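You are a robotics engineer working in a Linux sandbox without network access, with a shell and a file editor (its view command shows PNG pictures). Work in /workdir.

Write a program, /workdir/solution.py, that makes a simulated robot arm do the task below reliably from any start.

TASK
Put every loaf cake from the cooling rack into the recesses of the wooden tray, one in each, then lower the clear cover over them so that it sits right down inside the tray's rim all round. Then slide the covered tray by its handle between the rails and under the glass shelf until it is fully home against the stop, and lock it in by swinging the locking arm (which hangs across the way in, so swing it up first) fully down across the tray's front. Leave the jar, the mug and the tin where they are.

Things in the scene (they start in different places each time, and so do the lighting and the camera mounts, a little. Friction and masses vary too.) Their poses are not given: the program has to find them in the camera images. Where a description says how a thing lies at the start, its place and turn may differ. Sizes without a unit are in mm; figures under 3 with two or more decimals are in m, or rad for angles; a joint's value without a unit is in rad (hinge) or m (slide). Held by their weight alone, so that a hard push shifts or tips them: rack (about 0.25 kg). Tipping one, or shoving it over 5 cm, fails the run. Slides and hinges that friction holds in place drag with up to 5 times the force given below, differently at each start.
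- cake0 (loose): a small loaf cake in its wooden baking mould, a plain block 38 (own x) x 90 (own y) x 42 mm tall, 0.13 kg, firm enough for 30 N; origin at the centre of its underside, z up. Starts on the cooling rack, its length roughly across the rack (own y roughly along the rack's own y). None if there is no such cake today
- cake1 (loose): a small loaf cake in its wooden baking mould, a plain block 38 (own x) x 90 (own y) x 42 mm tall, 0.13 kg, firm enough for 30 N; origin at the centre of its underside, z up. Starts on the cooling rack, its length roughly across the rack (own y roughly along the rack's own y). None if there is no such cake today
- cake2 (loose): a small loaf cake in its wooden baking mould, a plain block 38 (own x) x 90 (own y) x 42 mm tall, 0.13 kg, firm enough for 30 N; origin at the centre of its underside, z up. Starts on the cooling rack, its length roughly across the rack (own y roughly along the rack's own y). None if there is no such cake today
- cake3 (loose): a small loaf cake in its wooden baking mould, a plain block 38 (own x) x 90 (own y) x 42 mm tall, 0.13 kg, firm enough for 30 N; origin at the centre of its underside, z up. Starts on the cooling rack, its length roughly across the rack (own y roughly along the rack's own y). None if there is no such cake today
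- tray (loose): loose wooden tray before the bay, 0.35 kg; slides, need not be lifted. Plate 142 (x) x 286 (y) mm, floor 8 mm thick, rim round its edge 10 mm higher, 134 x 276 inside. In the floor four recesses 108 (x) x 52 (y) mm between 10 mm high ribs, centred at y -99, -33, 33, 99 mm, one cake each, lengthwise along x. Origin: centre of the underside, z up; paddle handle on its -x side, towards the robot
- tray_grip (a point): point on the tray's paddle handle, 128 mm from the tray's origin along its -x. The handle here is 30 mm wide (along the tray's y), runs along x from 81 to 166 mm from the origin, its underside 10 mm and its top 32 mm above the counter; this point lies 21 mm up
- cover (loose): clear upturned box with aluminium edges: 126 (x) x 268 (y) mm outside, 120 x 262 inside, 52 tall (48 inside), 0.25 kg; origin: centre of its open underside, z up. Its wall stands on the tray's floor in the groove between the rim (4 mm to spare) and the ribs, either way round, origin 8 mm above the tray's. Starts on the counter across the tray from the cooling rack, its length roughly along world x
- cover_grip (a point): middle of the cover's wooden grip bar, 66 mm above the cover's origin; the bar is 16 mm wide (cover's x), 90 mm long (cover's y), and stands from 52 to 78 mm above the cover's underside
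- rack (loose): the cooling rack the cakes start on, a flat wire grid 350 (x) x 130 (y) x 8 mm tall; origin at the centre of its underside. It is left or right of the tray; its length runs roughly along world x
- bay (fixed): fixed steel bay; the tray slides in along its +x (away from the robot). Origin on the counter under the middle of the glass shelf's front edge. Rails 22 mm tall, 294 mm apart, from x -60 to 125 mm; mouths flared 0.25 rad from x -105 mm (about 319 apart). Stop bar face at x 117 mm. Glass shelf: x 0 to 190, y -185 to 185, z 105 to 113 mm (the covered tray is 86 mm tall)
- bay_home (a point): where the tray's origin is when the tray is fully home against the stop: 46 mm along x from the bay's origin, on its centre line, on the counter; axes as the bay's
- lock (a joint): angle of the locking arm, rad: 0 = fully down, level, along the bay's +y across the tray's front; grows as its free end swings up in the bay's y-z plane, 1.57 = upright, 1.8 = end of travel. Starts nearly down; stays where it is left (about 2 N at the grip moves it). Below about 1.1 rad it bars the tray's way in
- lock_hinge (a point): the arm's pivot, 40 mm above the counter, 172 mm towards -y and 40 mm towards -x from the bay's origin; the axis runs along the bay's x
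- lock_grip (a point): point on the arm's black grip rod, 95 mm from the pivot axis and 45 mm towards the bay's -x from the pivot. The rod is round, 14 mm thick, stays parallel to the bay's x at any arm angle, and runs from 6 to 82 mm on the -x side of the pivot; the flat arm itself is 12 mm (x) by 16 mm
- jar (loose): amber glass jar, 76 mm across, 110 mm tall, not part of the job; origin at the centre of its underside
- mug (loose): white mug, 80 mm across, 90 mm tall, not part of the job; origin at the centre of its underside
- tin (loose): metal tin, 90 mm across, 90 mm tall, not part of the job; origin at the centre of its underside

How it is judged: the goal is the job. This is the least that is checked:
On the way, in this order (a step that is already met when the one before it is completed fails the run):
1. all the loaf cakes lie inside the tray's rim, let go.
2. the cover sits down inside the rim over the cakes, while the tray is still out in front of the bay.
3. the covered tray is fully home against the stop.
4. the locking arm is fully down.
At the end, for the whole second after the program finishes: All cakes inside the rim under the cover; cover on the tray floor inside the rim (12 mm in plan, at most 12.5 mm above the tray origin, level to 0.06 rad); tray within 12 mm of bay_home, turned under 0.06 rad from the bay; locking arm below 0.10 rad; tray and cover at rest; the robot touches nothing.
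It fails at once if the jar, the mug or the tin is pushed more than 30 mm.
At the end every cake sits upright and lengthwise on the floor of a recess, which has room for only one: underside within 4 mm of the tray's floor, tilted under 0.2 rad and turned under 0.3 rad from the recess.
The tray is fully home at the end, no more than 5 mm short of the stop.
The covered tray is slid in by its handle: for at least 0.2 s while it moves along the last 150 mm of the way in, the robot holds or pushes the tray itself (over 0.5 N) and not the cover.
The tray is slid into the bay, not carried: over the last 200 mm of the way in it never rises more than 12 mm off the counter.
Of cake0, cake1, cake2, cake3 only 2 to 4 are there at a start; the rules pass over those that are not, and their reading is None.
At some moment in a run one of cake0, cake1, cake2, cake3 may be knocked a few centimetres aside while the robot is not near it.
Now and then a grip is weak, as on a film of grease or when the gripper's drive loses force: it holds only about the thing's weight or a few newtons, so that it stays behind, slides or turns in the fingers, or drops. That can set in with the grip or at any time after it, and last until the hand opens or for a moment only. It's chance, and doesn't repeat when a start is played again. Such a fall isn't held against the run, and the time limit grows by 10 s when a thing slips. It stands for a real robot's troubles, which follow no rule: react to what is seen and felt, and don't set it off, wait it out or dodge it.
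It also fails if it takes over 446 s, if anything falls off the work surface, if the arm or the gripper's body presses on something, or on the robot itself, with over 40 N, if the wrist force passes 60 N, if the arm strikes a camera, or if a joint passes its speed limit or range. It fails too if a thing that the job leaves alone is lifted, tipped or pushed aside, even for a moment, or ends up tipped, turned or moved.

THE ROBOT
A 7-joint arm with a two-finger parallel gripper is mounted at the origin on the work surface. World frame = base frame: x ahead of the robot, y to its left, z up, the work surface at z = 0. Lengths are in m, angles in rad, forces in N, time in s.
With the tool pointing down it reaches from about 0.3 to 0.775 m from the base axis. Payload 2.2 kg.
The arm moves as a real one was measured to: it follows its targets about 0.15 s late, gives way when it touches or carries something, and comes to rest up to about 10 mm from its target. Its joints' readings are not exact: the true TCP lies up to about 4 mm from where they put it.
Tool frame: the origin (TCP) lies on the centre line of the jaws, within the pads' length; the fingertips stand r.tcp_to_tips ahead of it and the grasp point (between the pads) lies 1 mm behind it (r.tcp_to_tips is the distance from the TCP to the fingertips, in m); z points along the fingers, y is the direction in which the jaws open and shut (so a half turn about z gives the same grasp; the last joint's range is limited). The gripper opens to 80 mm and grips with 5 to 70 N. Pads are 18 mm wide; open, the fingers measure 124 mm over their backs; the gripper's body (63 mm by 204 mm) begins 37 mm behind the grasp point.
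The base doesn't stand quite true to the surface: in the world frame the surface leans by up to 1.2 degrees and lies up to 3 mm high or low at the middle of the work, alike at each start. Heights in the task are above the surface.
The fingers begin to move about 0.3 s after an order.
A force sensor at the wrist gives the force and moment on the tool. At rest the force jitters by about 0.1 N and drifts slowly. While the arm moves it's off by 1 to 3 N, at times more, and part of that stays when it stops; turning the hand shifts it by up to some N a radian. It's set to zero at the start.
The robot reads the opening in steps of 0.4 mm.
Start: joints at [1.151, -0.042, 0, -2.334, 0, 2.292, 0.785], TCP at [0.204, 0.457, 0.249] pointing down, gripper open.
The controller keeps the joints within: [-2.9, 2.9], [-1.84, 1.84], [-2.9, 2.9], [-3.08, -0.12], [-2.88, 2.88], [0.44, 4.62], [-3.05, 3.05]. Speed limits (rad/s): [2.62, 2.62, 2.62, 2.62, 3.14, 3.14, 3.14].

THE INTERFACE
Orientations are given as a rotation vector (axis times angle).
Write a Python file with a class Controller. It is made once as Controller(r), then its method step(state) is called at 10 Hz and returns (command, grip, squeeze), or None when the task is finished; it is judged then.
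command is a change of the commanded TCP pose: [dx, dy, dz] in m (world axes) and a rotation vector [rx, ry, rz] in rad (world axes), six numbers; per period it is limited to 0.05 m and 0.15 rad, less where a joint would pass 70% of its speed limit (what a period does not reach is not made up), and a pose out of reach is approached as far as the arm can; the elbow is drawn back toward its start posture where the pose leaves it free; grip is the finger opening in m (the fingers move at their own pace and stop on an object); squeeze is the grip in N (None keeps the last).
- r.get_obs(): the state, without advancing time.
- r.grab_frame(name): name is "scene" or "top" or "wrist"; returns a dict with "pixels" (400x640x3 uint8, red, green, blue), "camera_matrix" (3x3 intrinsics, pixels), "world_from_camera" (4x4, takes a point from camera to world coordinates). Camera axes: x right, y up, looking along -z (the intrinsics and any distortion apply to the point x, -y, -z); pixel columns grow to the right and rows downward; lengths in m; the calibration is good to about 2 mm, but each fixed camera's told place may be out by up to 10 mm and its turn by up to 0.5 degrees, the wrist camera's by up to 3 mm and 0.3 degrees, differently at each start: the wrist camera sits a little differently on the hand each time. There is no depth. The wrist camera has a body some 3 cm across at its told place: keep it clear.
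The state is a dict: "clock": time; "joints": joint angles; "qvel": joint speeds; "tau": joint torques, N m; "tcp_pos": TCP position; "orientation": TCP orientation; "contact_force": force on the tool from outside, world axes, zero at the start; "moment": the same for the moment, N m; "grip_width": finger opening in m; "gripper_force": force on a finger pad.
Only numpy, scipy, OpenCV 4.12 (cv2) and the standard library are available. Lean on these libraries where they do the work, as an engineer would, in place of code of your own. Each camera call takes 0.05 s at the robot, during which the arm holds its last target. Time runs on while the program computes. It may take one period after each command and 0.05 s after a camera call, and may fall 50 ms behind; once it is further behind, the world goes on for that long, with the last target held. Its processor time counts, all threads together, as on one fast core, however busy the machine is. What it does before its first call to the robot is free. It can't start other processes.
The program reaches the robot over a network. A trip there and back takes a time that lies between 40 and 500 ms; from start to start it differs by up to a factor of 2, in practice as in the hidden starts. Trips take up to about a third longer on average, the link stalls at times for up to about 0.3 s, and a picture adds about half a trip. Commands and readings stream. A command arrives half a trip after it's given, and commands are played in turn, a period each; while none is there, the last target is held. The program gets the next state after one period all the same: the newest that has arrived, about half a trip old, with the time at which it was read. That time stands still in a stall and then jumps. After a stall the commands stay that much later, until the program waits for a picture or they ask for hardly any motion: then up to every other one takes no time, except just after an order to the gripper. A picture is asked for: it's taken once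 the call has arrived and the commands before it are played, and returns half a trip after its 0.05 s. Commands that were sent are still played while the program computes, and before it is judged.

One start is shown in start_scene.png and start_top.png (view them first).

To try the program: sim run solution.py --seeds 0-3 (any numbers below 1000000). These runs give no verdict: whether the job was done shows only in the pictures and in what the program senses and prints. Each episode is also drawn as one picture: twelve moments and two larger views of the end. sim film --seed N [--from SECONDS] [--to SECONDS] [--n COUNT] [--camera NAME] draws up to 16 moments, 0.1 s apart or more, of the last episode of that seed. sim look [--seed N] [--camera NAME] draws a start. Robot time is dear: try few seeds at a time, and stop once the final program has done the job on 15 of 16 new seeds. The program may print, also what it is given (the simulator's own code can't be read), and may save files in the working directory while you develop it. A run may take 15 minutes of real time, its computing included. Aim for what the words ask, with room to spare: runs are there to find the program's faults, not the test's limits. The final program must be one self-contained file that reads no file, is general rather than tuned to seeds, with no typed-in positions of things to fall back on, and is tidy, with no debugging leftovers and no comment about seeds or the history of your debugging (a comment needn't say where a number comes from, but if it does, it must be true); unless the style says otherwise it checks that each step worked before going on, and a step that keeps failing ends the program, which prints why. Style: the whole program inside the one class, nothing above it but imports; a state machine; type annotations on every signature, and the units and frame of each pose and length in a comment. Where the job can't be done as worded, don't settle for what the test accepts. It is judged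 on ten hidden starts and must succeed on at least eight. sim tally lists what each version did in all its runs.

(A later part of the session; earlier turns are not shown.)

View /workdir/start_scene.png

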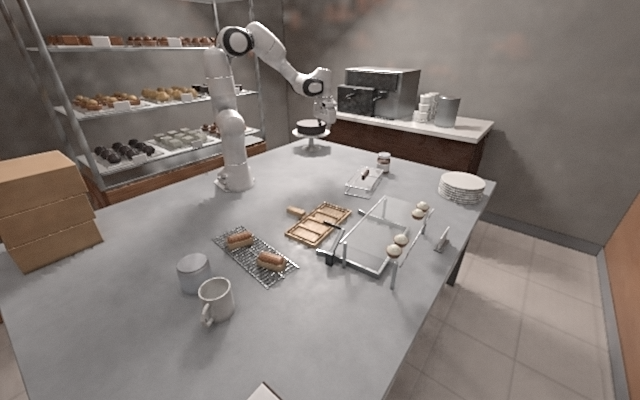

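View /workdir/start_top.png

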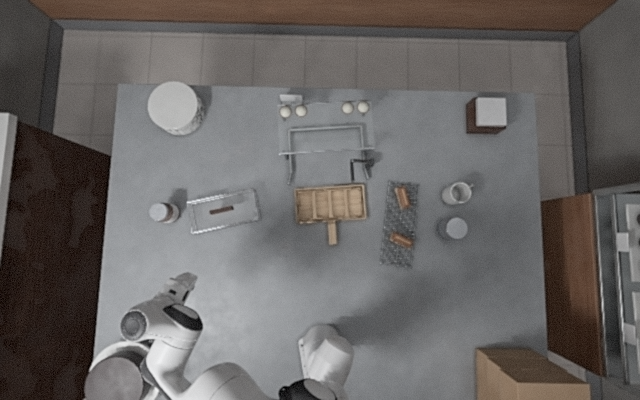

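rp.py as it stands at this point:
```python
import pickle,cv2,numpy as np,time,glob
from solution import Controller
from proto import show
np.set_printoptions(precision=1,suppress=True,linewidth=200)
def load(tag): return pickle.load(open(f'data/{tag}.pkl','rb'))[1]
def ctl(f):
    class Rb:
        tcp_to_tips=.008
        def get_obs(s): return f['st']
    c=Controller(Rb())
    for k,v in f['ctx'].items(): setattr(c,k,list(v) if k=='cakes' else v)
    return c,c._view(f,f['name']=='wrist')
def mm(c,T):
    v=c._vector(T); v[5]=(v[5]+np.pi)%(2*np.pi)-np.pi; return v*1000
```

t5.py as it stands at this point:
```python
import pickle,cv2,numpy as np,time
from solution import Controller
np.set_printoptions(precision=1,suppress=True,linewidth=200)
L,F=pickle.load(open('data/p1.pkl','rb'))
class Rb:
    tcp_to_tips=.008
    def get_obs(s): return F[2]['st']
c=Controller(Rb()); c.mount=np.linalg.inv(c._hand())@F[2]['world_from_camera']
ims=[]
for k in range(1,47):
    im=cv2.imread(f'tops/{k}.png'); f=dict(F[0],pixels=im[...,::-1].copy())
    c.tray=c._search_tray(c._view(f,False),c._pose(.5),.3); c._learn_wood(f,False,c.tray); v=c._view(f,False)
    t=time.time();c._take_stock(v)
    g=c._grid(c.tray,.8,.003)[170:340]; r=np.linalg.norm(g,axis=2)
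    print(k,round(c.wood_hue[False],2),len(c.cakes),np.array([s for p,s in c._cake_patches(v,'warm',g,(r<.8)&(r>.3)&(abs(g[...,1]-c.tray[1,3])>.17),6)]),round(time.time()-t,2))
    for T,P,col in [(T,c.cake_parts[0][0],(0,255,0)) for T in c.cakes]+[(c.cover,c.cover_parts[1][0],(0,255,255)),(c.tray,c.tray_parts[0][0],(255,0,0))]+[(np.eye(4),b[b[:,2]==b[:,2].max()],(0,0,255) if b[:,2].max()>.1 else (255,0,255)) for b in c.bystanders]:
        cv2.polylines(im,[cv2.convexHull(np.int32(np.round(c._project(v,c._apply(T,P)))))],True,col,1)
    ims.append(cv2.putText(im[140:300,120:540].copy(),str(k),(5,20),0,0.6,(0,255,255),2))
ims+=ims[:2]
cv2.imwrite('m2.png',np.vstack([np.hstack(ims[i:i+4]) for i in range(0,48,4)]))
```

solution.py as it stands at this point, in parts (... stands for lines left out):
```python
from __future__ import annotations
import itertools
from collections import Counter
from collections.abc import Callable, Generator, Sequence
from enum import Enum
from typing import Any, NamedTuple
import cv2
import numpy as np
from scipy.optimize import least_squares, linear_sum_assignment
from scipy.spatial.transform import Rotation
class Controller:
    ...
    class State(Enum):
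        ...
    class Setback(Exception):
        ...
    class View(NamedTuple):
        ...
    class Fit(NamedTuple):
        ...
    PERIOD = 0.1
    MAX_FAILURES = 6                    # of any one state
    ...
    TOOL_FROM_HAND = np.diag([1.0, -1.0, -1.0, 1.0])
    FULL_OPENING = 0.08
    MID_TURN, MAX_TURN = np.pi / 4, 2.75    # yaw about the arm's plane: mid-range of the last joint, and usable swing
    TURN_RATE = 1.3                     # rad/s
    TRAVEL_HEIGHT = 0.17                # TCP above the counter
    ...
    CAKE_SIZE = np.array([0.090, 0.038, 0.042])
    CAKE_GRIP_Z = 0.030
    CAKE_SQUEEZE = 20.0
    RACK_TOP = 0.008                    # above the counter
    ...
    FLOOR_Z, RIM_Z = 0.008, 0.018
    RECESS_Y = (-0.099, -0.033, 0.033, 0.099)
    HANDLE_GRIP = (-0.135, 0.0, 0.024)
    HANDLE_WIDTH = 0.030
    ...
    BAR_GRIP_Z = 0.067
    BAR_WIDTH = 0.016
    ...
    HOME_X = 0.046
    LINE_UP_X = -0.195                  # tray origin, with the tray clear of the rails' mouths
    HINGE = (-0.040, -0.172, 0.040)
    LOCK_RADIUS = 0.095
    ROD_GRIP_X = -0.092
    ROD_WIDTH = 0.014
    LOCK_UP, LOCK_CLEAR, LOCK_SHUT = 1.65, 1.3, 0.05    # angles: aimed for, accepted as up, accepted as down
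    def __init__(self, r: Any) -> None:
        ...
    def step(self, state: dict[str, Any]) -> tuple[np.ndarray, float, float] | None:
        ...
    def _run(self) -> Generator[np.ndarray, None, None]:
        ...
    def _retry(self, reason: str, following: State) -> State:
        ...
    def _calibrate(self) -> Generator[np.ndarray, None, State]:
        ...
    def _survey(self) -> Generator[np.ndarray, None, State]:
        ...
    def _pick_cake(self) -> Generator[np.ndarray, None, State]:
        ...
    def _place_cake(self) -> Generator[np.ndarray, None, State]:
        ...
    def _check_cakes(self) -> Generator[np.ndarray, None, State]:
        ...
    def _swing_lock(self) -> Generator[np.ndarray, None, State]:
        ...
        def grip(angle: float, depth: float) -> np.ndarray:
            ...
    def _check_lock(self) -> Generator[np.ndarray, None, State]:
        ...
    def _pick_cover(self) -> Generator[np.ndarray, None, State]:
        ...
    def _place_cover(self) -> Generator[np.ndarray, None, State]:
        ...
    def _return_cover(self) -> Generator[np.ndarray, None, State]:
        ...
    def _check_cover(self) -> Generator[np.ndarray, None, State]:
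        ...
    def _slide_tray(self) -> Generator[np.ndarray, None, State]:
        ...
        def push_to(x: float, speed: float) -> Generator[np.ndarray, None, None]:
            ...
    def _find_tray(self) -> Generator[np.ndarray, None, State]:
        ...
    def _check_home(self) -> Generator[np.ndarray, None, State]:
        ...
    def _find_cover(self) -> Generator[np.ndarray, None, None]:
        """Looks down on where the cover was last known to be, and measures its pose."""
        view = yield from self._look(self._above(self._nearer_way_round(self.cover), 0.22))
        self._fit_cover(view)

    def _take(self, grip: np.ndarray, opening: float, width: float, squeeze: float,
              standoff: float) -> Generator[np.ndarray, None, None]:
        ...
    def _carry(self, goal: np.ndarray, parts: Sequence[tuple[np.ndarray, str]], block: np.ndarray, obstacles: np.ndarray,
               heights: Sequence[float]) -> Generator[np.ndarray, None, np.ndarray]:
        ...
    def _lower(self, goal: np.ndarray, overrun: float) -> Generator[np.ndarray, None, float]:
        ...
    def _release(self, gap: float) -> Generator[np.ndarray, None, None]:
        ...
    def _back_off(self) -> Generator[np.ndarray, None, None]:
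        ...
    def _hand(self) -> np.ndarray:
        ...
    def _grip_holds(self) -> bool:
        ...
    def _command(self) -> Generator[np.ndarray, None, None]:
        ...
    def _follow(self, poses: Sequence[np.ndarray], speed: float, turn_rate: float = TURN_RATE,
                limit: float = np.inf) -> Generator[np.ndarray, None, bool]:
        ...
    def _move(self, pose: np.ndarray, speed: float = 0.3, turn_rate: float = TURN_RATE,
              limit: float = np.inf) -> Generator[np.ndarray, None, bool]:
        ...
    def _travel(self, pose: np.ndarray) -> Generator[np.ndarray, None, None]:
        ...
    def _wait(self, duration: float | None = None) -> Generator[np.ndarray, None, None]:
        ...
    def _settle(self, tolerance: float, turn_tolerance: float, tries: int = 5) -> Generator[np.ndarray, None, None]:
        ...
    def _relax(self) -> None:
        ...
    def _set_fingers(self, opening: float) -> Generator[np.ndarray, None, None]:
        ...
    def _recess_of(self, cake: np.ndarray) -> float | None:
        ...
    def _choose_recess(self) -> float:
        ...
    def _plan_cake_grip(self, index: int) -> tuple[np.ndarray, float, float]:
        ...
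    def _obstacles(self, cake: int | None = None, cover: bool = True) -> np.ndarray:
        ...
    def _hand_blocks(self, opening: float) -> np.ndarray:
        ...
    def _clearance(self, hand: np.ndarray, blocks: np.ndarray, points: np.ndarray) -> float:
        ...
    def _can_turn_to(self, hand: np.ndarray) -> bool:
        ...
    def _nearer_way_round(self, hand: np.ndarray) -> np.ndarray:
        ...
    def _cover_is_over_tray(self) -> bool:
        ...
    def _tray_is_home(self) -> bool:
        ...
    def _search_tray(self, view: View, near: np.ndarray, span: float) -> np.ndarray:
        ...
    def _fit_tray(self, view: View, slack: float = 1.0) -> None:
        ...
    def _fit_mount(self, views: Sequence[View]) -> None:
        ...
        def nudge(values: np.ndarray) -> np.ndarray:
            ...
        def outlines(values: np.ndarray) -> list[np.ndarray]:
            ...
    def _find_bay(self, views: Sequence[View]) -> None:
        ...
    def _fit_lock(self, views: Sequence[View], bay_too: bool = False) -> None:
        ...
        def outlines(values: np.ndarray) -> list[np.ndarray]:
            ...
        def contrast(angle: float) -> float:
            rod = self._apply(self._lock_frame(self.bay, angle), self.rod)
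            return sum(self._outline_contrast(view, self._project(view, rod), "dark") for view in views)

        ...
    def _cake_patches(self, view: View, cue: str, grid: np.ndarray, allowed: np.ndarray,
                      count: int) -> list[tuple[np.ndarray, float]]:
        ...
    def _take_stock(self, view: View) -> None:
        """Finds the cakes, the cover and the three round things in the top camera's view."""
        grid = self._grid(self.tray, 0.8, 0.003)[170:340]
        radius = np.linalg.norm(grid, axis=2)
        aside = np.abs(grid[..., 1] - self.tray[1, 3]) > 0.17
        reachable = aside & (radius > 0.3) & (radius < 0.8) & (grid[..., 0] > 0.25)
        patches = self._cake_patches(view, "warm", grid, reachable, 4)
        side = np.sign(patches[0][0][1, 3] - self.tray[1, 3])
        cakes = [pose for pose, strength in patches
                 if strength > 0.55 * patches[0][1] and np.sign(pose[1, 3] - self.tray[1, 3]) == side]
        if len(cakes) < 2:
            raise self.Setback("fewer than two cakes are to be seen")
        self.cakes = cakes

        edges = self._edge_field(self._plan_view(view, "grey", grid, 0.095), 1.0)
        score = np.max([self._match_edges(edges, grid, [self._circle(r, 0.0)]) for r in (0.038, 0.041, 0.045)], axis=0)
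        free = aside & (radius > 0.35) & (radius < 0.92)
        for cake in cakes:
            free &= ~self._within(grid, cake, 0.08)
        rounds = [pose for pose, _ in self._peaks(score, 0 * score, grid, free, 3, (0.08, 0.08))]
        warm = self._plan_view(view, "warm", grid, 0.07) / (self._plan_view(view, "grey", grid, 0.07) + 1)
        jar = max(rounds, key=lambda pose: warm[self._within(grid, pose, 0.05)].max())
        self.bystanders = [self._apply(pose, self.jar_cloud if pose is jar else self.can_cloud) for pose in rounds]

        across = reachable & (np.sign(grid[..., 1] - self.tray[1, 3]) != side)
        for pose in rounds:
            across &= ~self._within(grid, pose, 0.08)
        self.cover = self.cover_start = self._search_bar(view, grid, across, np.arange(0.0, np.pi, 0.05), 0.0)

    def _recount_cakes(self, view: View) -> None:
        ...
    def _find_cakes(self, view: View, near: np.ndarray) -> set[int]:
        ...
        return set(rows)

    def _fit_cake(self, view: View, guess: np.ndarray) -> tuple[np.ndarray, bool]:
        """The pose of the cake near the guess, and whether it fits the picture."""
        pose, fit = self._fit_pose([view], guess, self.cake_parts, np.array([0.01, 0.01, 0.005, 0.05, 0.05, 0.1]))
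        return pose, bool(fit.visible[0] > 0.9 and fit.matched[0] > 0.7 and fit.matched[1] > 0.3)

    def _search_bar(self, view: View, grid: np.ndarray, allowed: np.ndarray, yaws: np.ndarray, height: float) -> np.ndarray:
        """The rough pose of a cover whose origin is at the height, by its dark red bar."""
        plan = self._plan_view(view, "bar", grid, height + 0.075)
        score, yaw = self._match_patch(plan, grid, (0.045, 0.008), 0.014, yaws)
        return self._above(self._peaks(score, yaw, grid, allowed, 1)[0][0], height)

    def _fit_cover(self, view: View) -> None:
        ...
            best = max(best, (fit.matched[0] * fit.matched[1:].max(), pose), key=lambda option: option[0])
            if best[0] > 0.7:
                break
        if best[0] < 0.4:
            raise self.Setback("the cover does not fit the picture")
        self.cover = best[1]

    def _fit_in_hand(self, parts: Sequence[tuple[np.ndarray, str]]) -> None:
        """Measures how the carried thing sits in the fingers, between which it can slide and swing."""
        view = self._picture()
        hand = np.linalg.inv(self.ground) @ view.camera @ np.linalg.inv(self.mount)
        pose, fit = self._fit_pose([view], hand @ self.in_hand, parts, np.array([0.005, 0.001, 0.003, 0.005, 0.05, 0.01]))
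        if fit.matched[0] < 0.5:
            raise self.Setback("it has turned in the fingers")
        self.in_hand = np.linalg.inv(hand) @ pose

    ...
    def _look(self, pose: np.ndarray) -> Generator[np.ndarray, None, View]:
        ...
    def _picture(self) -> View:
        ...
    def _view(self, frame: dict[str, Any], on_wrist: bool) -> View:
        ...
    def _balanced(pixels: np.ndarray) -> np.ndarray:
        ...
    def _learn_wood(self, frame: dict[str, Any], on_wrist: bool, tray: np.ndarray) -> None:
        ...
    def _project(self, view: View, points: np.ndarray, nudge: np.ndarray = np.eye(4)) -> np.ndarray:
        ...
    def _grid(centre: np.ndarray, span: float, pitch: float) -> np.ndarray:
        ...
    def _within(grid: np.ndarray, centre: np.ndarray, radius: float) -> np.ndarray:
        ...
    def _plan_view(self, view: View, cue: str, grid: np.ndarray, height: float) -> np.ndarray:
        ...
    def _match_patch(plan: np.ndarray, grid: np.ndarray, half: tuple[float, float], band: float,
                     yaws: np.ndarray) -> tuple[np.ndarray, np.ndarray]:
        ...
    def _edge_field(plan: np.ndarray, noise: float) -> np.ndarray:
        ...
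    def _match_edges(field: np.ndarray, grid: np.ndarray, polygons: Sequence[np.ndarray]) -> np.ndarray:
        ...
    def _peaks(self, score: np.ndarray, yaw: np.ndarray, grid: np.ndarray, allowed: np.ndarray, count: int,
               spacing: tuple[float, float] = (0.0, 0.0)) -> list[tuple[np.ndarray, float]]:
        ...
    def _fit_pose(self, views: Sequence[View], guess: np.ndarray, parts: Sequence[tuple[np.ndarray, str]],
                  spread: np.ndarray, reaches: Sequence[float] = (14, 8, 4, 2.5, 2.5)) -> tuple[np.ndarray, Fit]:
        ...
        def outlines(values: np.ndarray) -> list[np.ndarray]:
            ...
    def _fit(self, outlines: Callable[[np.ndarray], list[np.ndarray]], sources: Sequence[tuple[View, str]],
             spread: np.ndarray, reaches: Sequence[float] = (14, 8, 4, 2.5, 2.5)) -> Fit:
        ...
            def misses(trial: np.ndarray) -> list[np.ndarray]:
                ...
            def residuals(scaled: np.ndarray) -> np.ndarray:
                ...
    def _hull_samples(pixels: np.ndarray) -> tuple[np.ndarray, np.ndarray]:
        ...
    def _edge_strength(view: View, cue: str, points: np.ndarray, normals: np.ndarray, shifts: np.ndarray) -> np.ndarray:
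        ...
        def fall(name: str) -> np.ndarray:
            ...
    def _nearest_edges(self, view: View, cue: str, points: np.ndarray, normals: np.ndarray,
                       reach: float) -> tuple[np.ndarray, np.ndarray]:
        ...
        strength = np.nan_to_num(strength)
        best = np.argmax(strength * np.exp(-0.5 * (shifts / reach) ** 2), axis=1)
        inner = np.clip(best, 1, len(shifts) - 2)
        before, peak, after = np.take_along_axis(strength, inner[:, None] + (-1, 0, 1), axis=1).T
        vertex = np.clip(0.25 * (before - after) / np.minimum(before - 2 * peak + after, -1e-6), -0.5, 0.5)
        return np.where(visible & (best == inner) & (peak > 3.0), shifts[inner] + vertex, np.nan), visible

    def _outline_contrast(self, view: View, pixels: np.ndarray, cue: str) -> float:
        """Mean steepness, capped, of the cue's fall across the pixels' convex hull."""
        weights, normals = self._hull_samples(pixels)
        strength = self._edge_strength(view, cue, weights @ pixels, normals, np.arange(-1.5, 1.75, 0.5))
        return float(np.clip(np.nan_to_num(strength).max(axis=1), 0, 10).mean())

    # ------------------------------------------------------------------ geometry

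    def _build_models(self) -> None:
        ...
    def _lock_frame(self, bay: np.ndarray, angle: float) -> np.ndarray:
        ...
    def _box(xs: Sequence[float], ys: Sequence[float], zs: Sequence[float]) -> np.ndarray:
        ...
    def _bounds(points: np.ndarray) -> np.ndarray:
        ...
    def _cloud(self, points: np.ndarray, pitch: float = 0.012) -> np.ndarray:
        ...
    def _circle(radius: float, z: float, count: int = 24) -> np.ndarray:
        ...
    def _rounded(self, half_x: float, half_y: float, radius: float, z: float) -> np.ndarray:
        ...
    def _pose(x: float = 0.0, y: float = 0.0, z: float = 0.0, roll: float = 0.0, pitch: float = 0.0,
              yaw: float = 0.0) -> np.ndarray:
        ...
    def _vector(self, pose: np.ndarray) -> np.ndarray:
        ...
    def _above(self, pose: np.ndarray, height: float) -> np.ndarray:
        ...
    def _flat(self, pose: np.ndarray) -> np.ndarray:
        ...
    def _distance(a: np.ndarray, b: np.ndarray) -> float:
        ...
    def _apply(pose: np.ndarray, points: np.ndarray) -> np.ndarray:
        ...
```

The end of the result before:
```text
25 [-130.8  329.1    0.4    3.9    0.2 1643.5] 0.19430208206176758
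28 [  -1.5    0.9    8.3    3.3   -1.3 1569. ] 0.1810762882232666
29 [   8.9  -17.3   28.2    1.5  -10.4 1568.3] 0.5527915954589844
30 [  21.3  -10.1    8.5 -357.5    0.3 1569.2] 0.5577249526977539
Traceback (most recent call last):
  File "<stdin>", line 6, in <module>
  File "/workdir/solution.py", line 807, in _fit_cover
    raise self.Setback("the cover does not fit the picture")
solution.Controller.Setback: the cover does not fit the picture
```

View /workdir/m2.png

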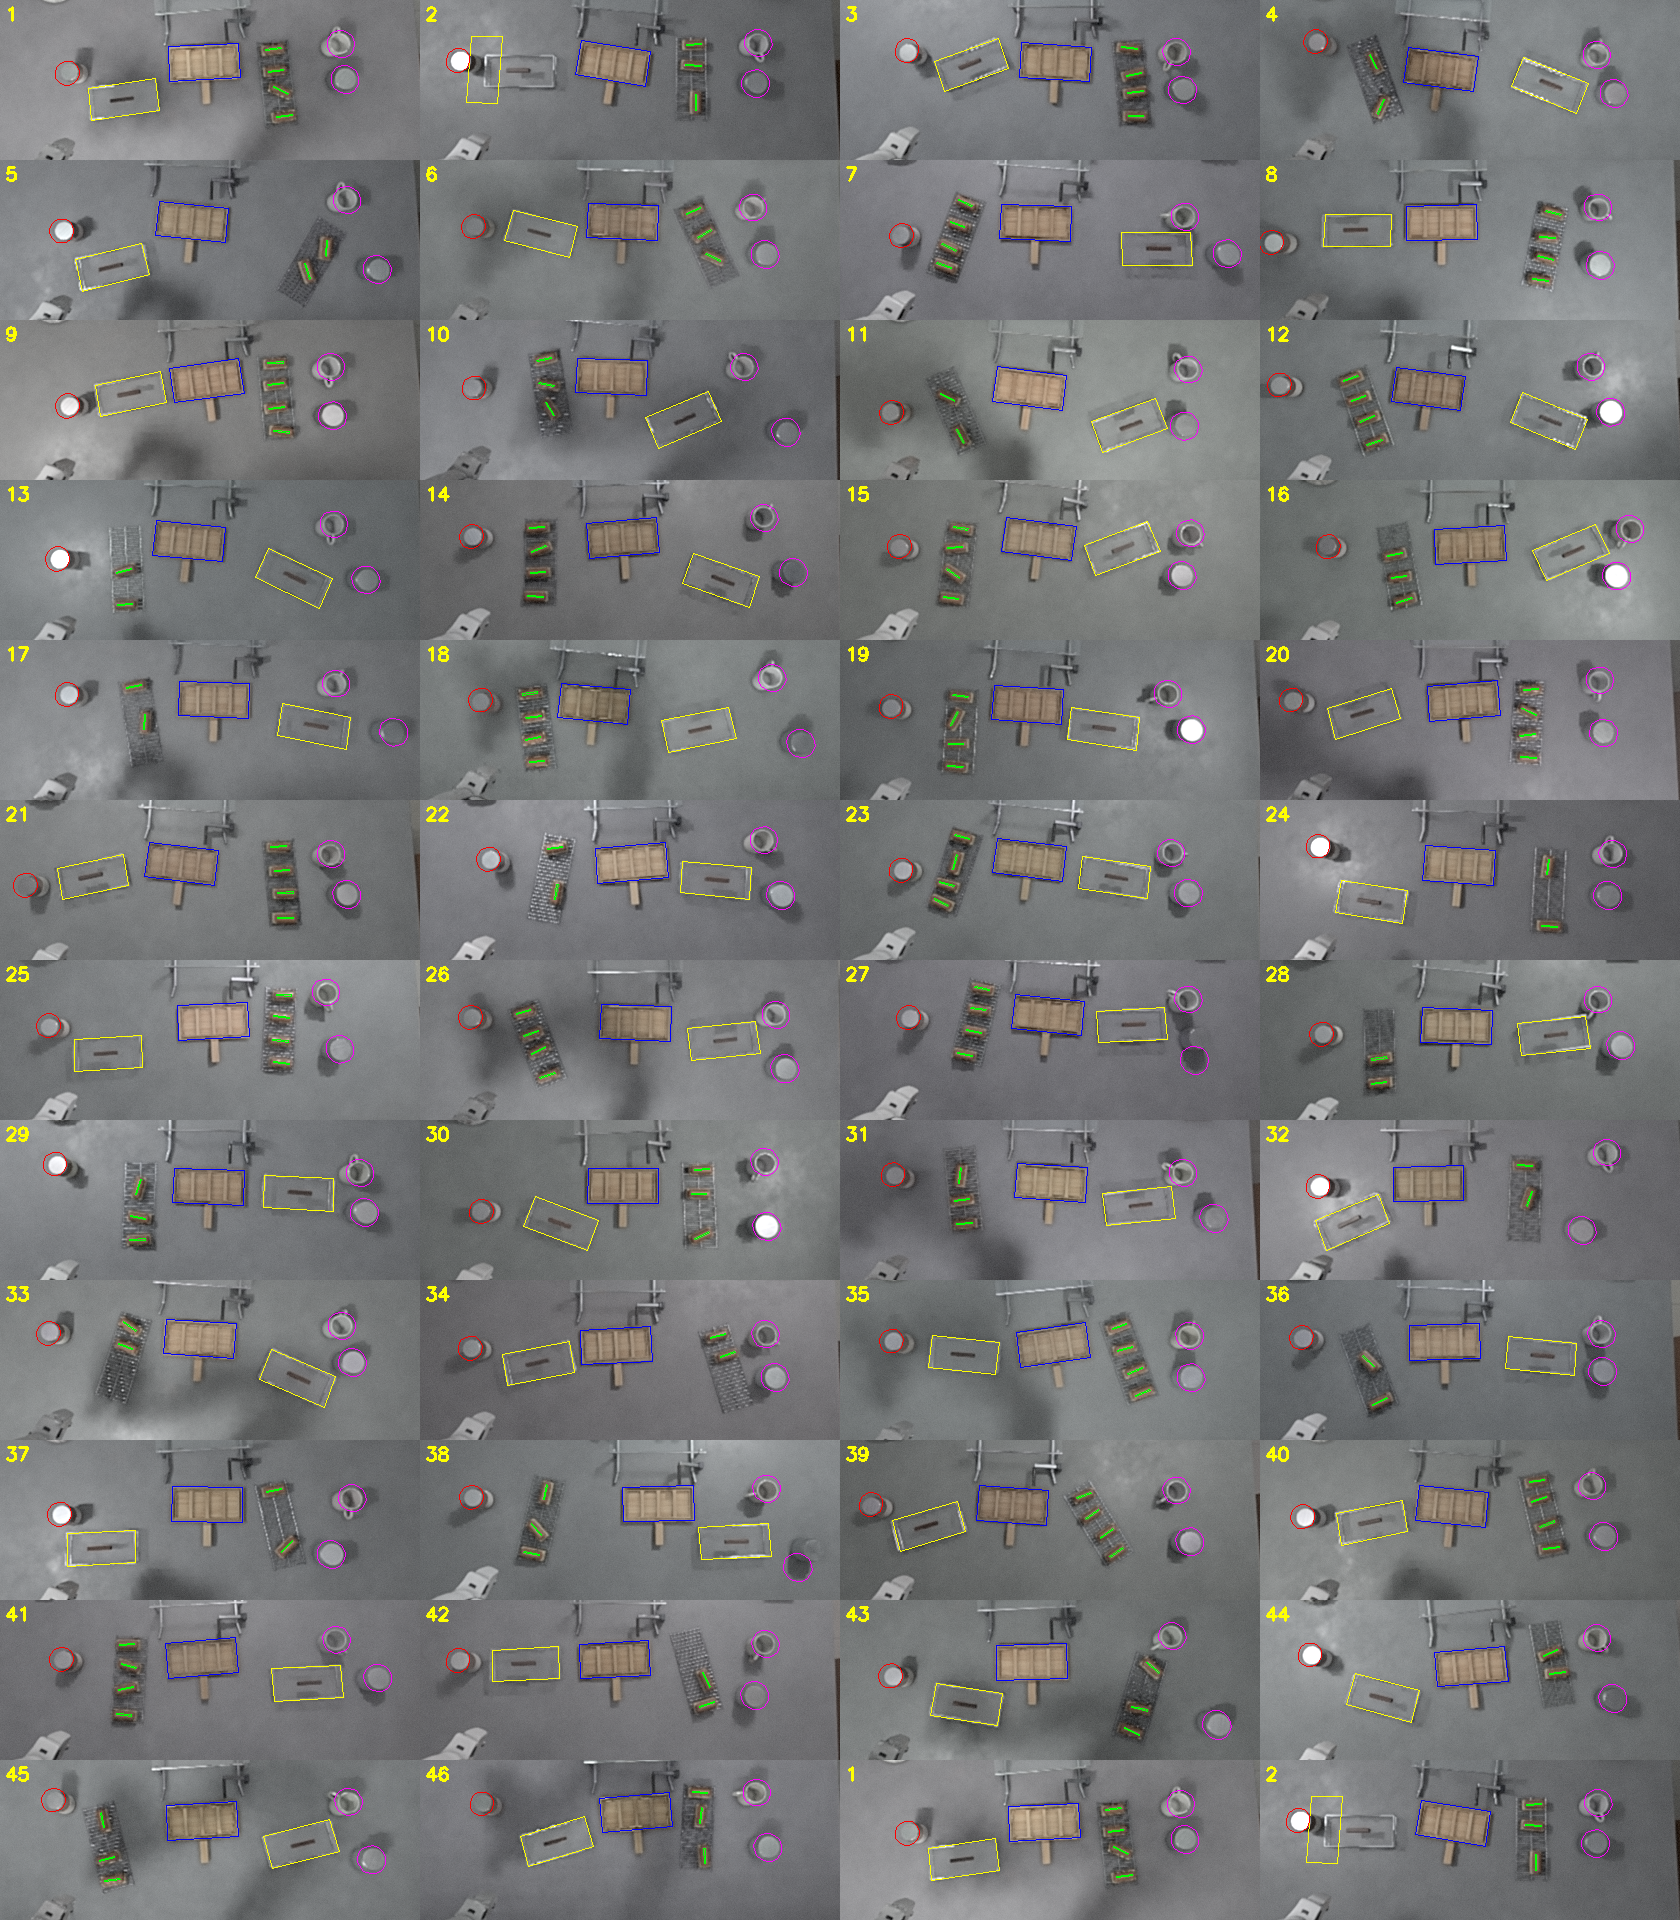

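```bash
cd /workdir; cat > ed.py <<'E'
class Ed:
    def __init__(s,f='solution.py'): s.f=f; s.s=open(f).read()
    def rep(s,a,b):
        assert a in s.s,a
        s.s=s.s.replace(a,b)
    def between(s,a,b,new):
        i=s.s.index(a); j=s.s.index(b,i); s.s=s.s[:i]+new+s.s[j:]
    def save(s): open(s.f,'w').write(s.s)
E
python3 - <<'E'
from ed import *
e=Ed()
e.between("    def _search_bar","    def _fit_in_hand",'''    def _fit_cover(self, views: Sequence[View]) -> None:
        """Measures the pose of the cover, which may lean on the tray or the cakes after a fall."""
        grid = self._grid(self.cover, 0.16, 0.002)
        yaws = self._vector(self.cover)[5] + np.arange(-0.7, 0.7, 0.05)
        guesses = []
        for height in np.arange(0.0, 0.06, 0.01):      # the views agree on the bar only at its true height
            plan = np.min([self._plan_view(view, "bar", grid, height + 0.072) for view in views], axis=0)
            score, yaw = self._match_patch(plan, grid, (0.045, 0.008), 0.012, yaws)
            pose, strength = self._peaks(score, yaw, grid, self._within(grid, self.cover, 0.1), 1)[0]
            guesses.append((strength, self._above(pose, height)))
        guess = max(guesses, key=lambda option: option[0])[1]
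        guess, _ = self._fit_pose(views, guess, self.cover_parts[:1], np.array([0.01, 0.01, 0.01, 0.005, 0.08, 0.1]))

        def contrast(pose: np.ndarray) -> float:
            return sum(self._outline_contrast(view, self._apply(pose, points), cue)
                       for points, cue in self.cover_parts[1:] for view in views)

        bar_axis = self._pose(z=0.068)      # cover frame; the bar says little of the roll about it
        guess = max((guess @ bar_axis @ self._pose(roll=roll) @ np.linalg.inv(bar_axis)
                     for roll in np.arange(-0.5, 0.5, 0.025)), key=contrast)
        pose, fit = self._fit_pose(views, guess, self.cover_parts, np.array([0.005, 0.005, 0.005, 0.05, 0.05, 0.03]), (8, 5, 3, 2.5))
        if fit.matched[:len(views)].mean() < 0.65:
            raise self.Setback("the cover does not fit the pictures")
        self.cover = pose

''')
e.rep('''        view = yield from self._look(self._above(self._nearer_way_round(self.cover), 0.22))
        self._fit_cover(view)
''','''        above = self._above(self._nearer_way_round(self.cover), 0.22)
        views = []
        for side in (-0.035, 0.035):    # hand frame
            views.append((yield from self._look(above @ self._pose(y=side))))
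        self._fit_cover(views)
''')
e.rep('''        self.cover = self.cover_start = self._search_bar(view, grid, across, np.arange(0.0, np.pi, 0.05), 0.0)
''','''        plan = self._plan_view(view, "red", grid, 0.075) + 0.3 * self._plan_view(view, "dark", grid, 0.075)
        bars = self._peaks(*self._match_patch(plan, grid, (0.045, 0.008), 0.014, np.arange(0.0, np.pi, 0.05)),
                           grid, across, 4, (0.06, 0.03))
        edges = self._edge_field(self._plan_view(view, "grey", grid, 0.045), 2.0)
        lid = self.cover_parts[1][0][[0, 1, 3, 2]]

        def likeness(bar: tuple[np.ndarray, float]) -> float:
            """A bar's strength, weighted by how well the cover's edges show round it."""
            outline = self._match_edges(edges, grid, [lid @ bar[0][:3, :3].T])
            return bar[1] * outline[self._within(grid, bar[0], 0.012)].max()

        self.cover = self.cover_start = max(bars, key=likeness)[0]
        self.dbg = [likeness(b) for b in bars]
''')
e.rep('''rounds = [pose for pose, _ in self._peaks(score, 0 * score, grid, free, 3, (0.08, 0.08))]''','''peaks = self._peaks(score, 0 * score, grid, free, 4, (0.08, 0.08))      # a round shadow may pass for one
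        rounds = [pose for pose, strength in peaks if strength > 0.85 * peaks[2][1]]''')
e.rep('''    def _outline_contrast(self, view: View, pixels: np.ndarray, cue: str) -> float:
        """Mean steepness, capped, of the cue's fall across the pixels' convex hull."""
''','''    def _outline_contrast(self, view: View, points: np.ndarray, cue: str) -> float:
        """Mean steepness, capped, of the cue's fall across the outline of a convex part with these corners."""
        pixels = self._project(view, points)
''')
e.rep('self._outline_contrast(view, self._project(view, rod), "dark")','self._outline_contrast(view, rod, "dark")')
e.save()
e=Ed('t5.py'); e.rep("print(k,round(c.wood_hue[False],2),len(c.cakes),","print(k,np.array(c.dbg),len(c.cakes),"); e.save()
E
python3 t5.py | cut -c1-30 | paste - - - ; python3 - <<'E'
from rp import *
F=load('069797')
for i,j in ((28,29),(30,31),(32,33),(29,30)):
    c,v=ctl(F[i]); _,w=ctl(F[j]) 
    c.cover=F[28]['ctx']['cover']
    t=time.time()
    try: c._fit_cover([v,w]); print(i,mm(c,np.linalg.inv(F[28]['ctx']['tray'])@c.cover),time.time()-t)
    except Exception as e: print(e)
E
```

View /workdir/m2.png

```text
1 [13.6  1.   1.3  0.7] 4 [29.	2 [13.9 -0.1 -0.2  1.2] 3 [31.	3 [12.4  0.6  4.   0.8] 4 [32.
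4 [14.7  1.3 -0.4  1.3] 2 [32.	5 [15.4  3.4  1.6  0.5] 2 [32.	6 [ 8.5  0.1 -0.1  0.7] 3 [32.
7 [14.4  0.7 -0.   0.8] 4 [30.	8 [19.1  4.2  2.1  1. ] 4 [41.	9 [16.9 -0.2  3.2  1.8] 4 [32.
10 [ 9.6  0.3 -0.1  1.2] 3 [30	11 [13.1  0.8  0.   0.1] 2 [27	12 [9.7 2.5 1.8 1. ] 4 [30.9 2
13 [14.   0.5  0.   2. ] 2 [32	14 [ 9.7  0.3 -0.1  0.4] 4 [30	15 [ 9.2  0.   0.1 -0.1] 4 [26
16 [14.8 -0.5  0.3  1.4] 3 [30	17 [6.7 0.4 0.8 1.1] 2 [28.8 2	18 [15.5  0.8  1.4  1.3] 4 [35
19 [9.5 1.7 1.5 1.7] 4 [28.  2	20 [13.9 -0.9  1.5  1.3] 4 [32	21 [13.3 -0.2  0.8  1.5] 4 [33
22 [13.9  0.6  0.7  1.3] 2 [32	23 [14.7 -2.   0.7 -0.9] 4 [30	24 [11.6  0.3  2.2 -0.6] 2 [33
25 [10.9  1.4  0.1  1.4] 4 [30	26 [10.   0.6  0.6  0.9] 4 [33	27 [17.4  0.4  2.6  1.1] 4 [35
28 [17.7  0.9  1.3 -0.2] 2 [32	29 [10.8  1.2 -0.1  0.9] 3 [31	30 [11.  -0.1  1.5 -0.4] 3 [31
31 [18.3  1.8 -0.4  0.8] 3 [32	32 [11.   0.8  3.2  1.2] 2 [32	33 [ 9.3  0.3  0.1 -0.2] 2 [32
34 [11.2 -0.   0.4  0.1] 2 [26	35 [12.8  2.2 -0.5  1.5] 4 [32	36 [15.2 -0.5 -0.1  0.1] 2 [33
37 [20.8  6.8  2.3  0.4] 2 [40	38 [11.   0.9  2.   1. ] 3 [27	39 [14.3  0.5  1.2  0.6] 4 [33
40 [14.6  0.8  0.5  1.8] 4 [32	41 [12.3  0.3  0.7  1.7] 4 [28	42 [13.9  0.3  1.8  2.4] 2 [30
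43 [11.6 -0.6  0.8  0. ] 3 [30	44 [15.3  1.6  2.1 -0.5] 2 [35	45 [14.2  0.1  2.1  2.2] 3 [32
46 [18.9 -1.2  1.3  0.4] 3 [34		
28 [  -1.8    0.1    7.8    0.9   -2.8 1566. ] 0.48249363899230957
30 [  48.5   26.    13.8  349.1  150.  1587. ] 0.4667167663574219
the cover does not fit the pictures
the cover does not fit the pictures
```

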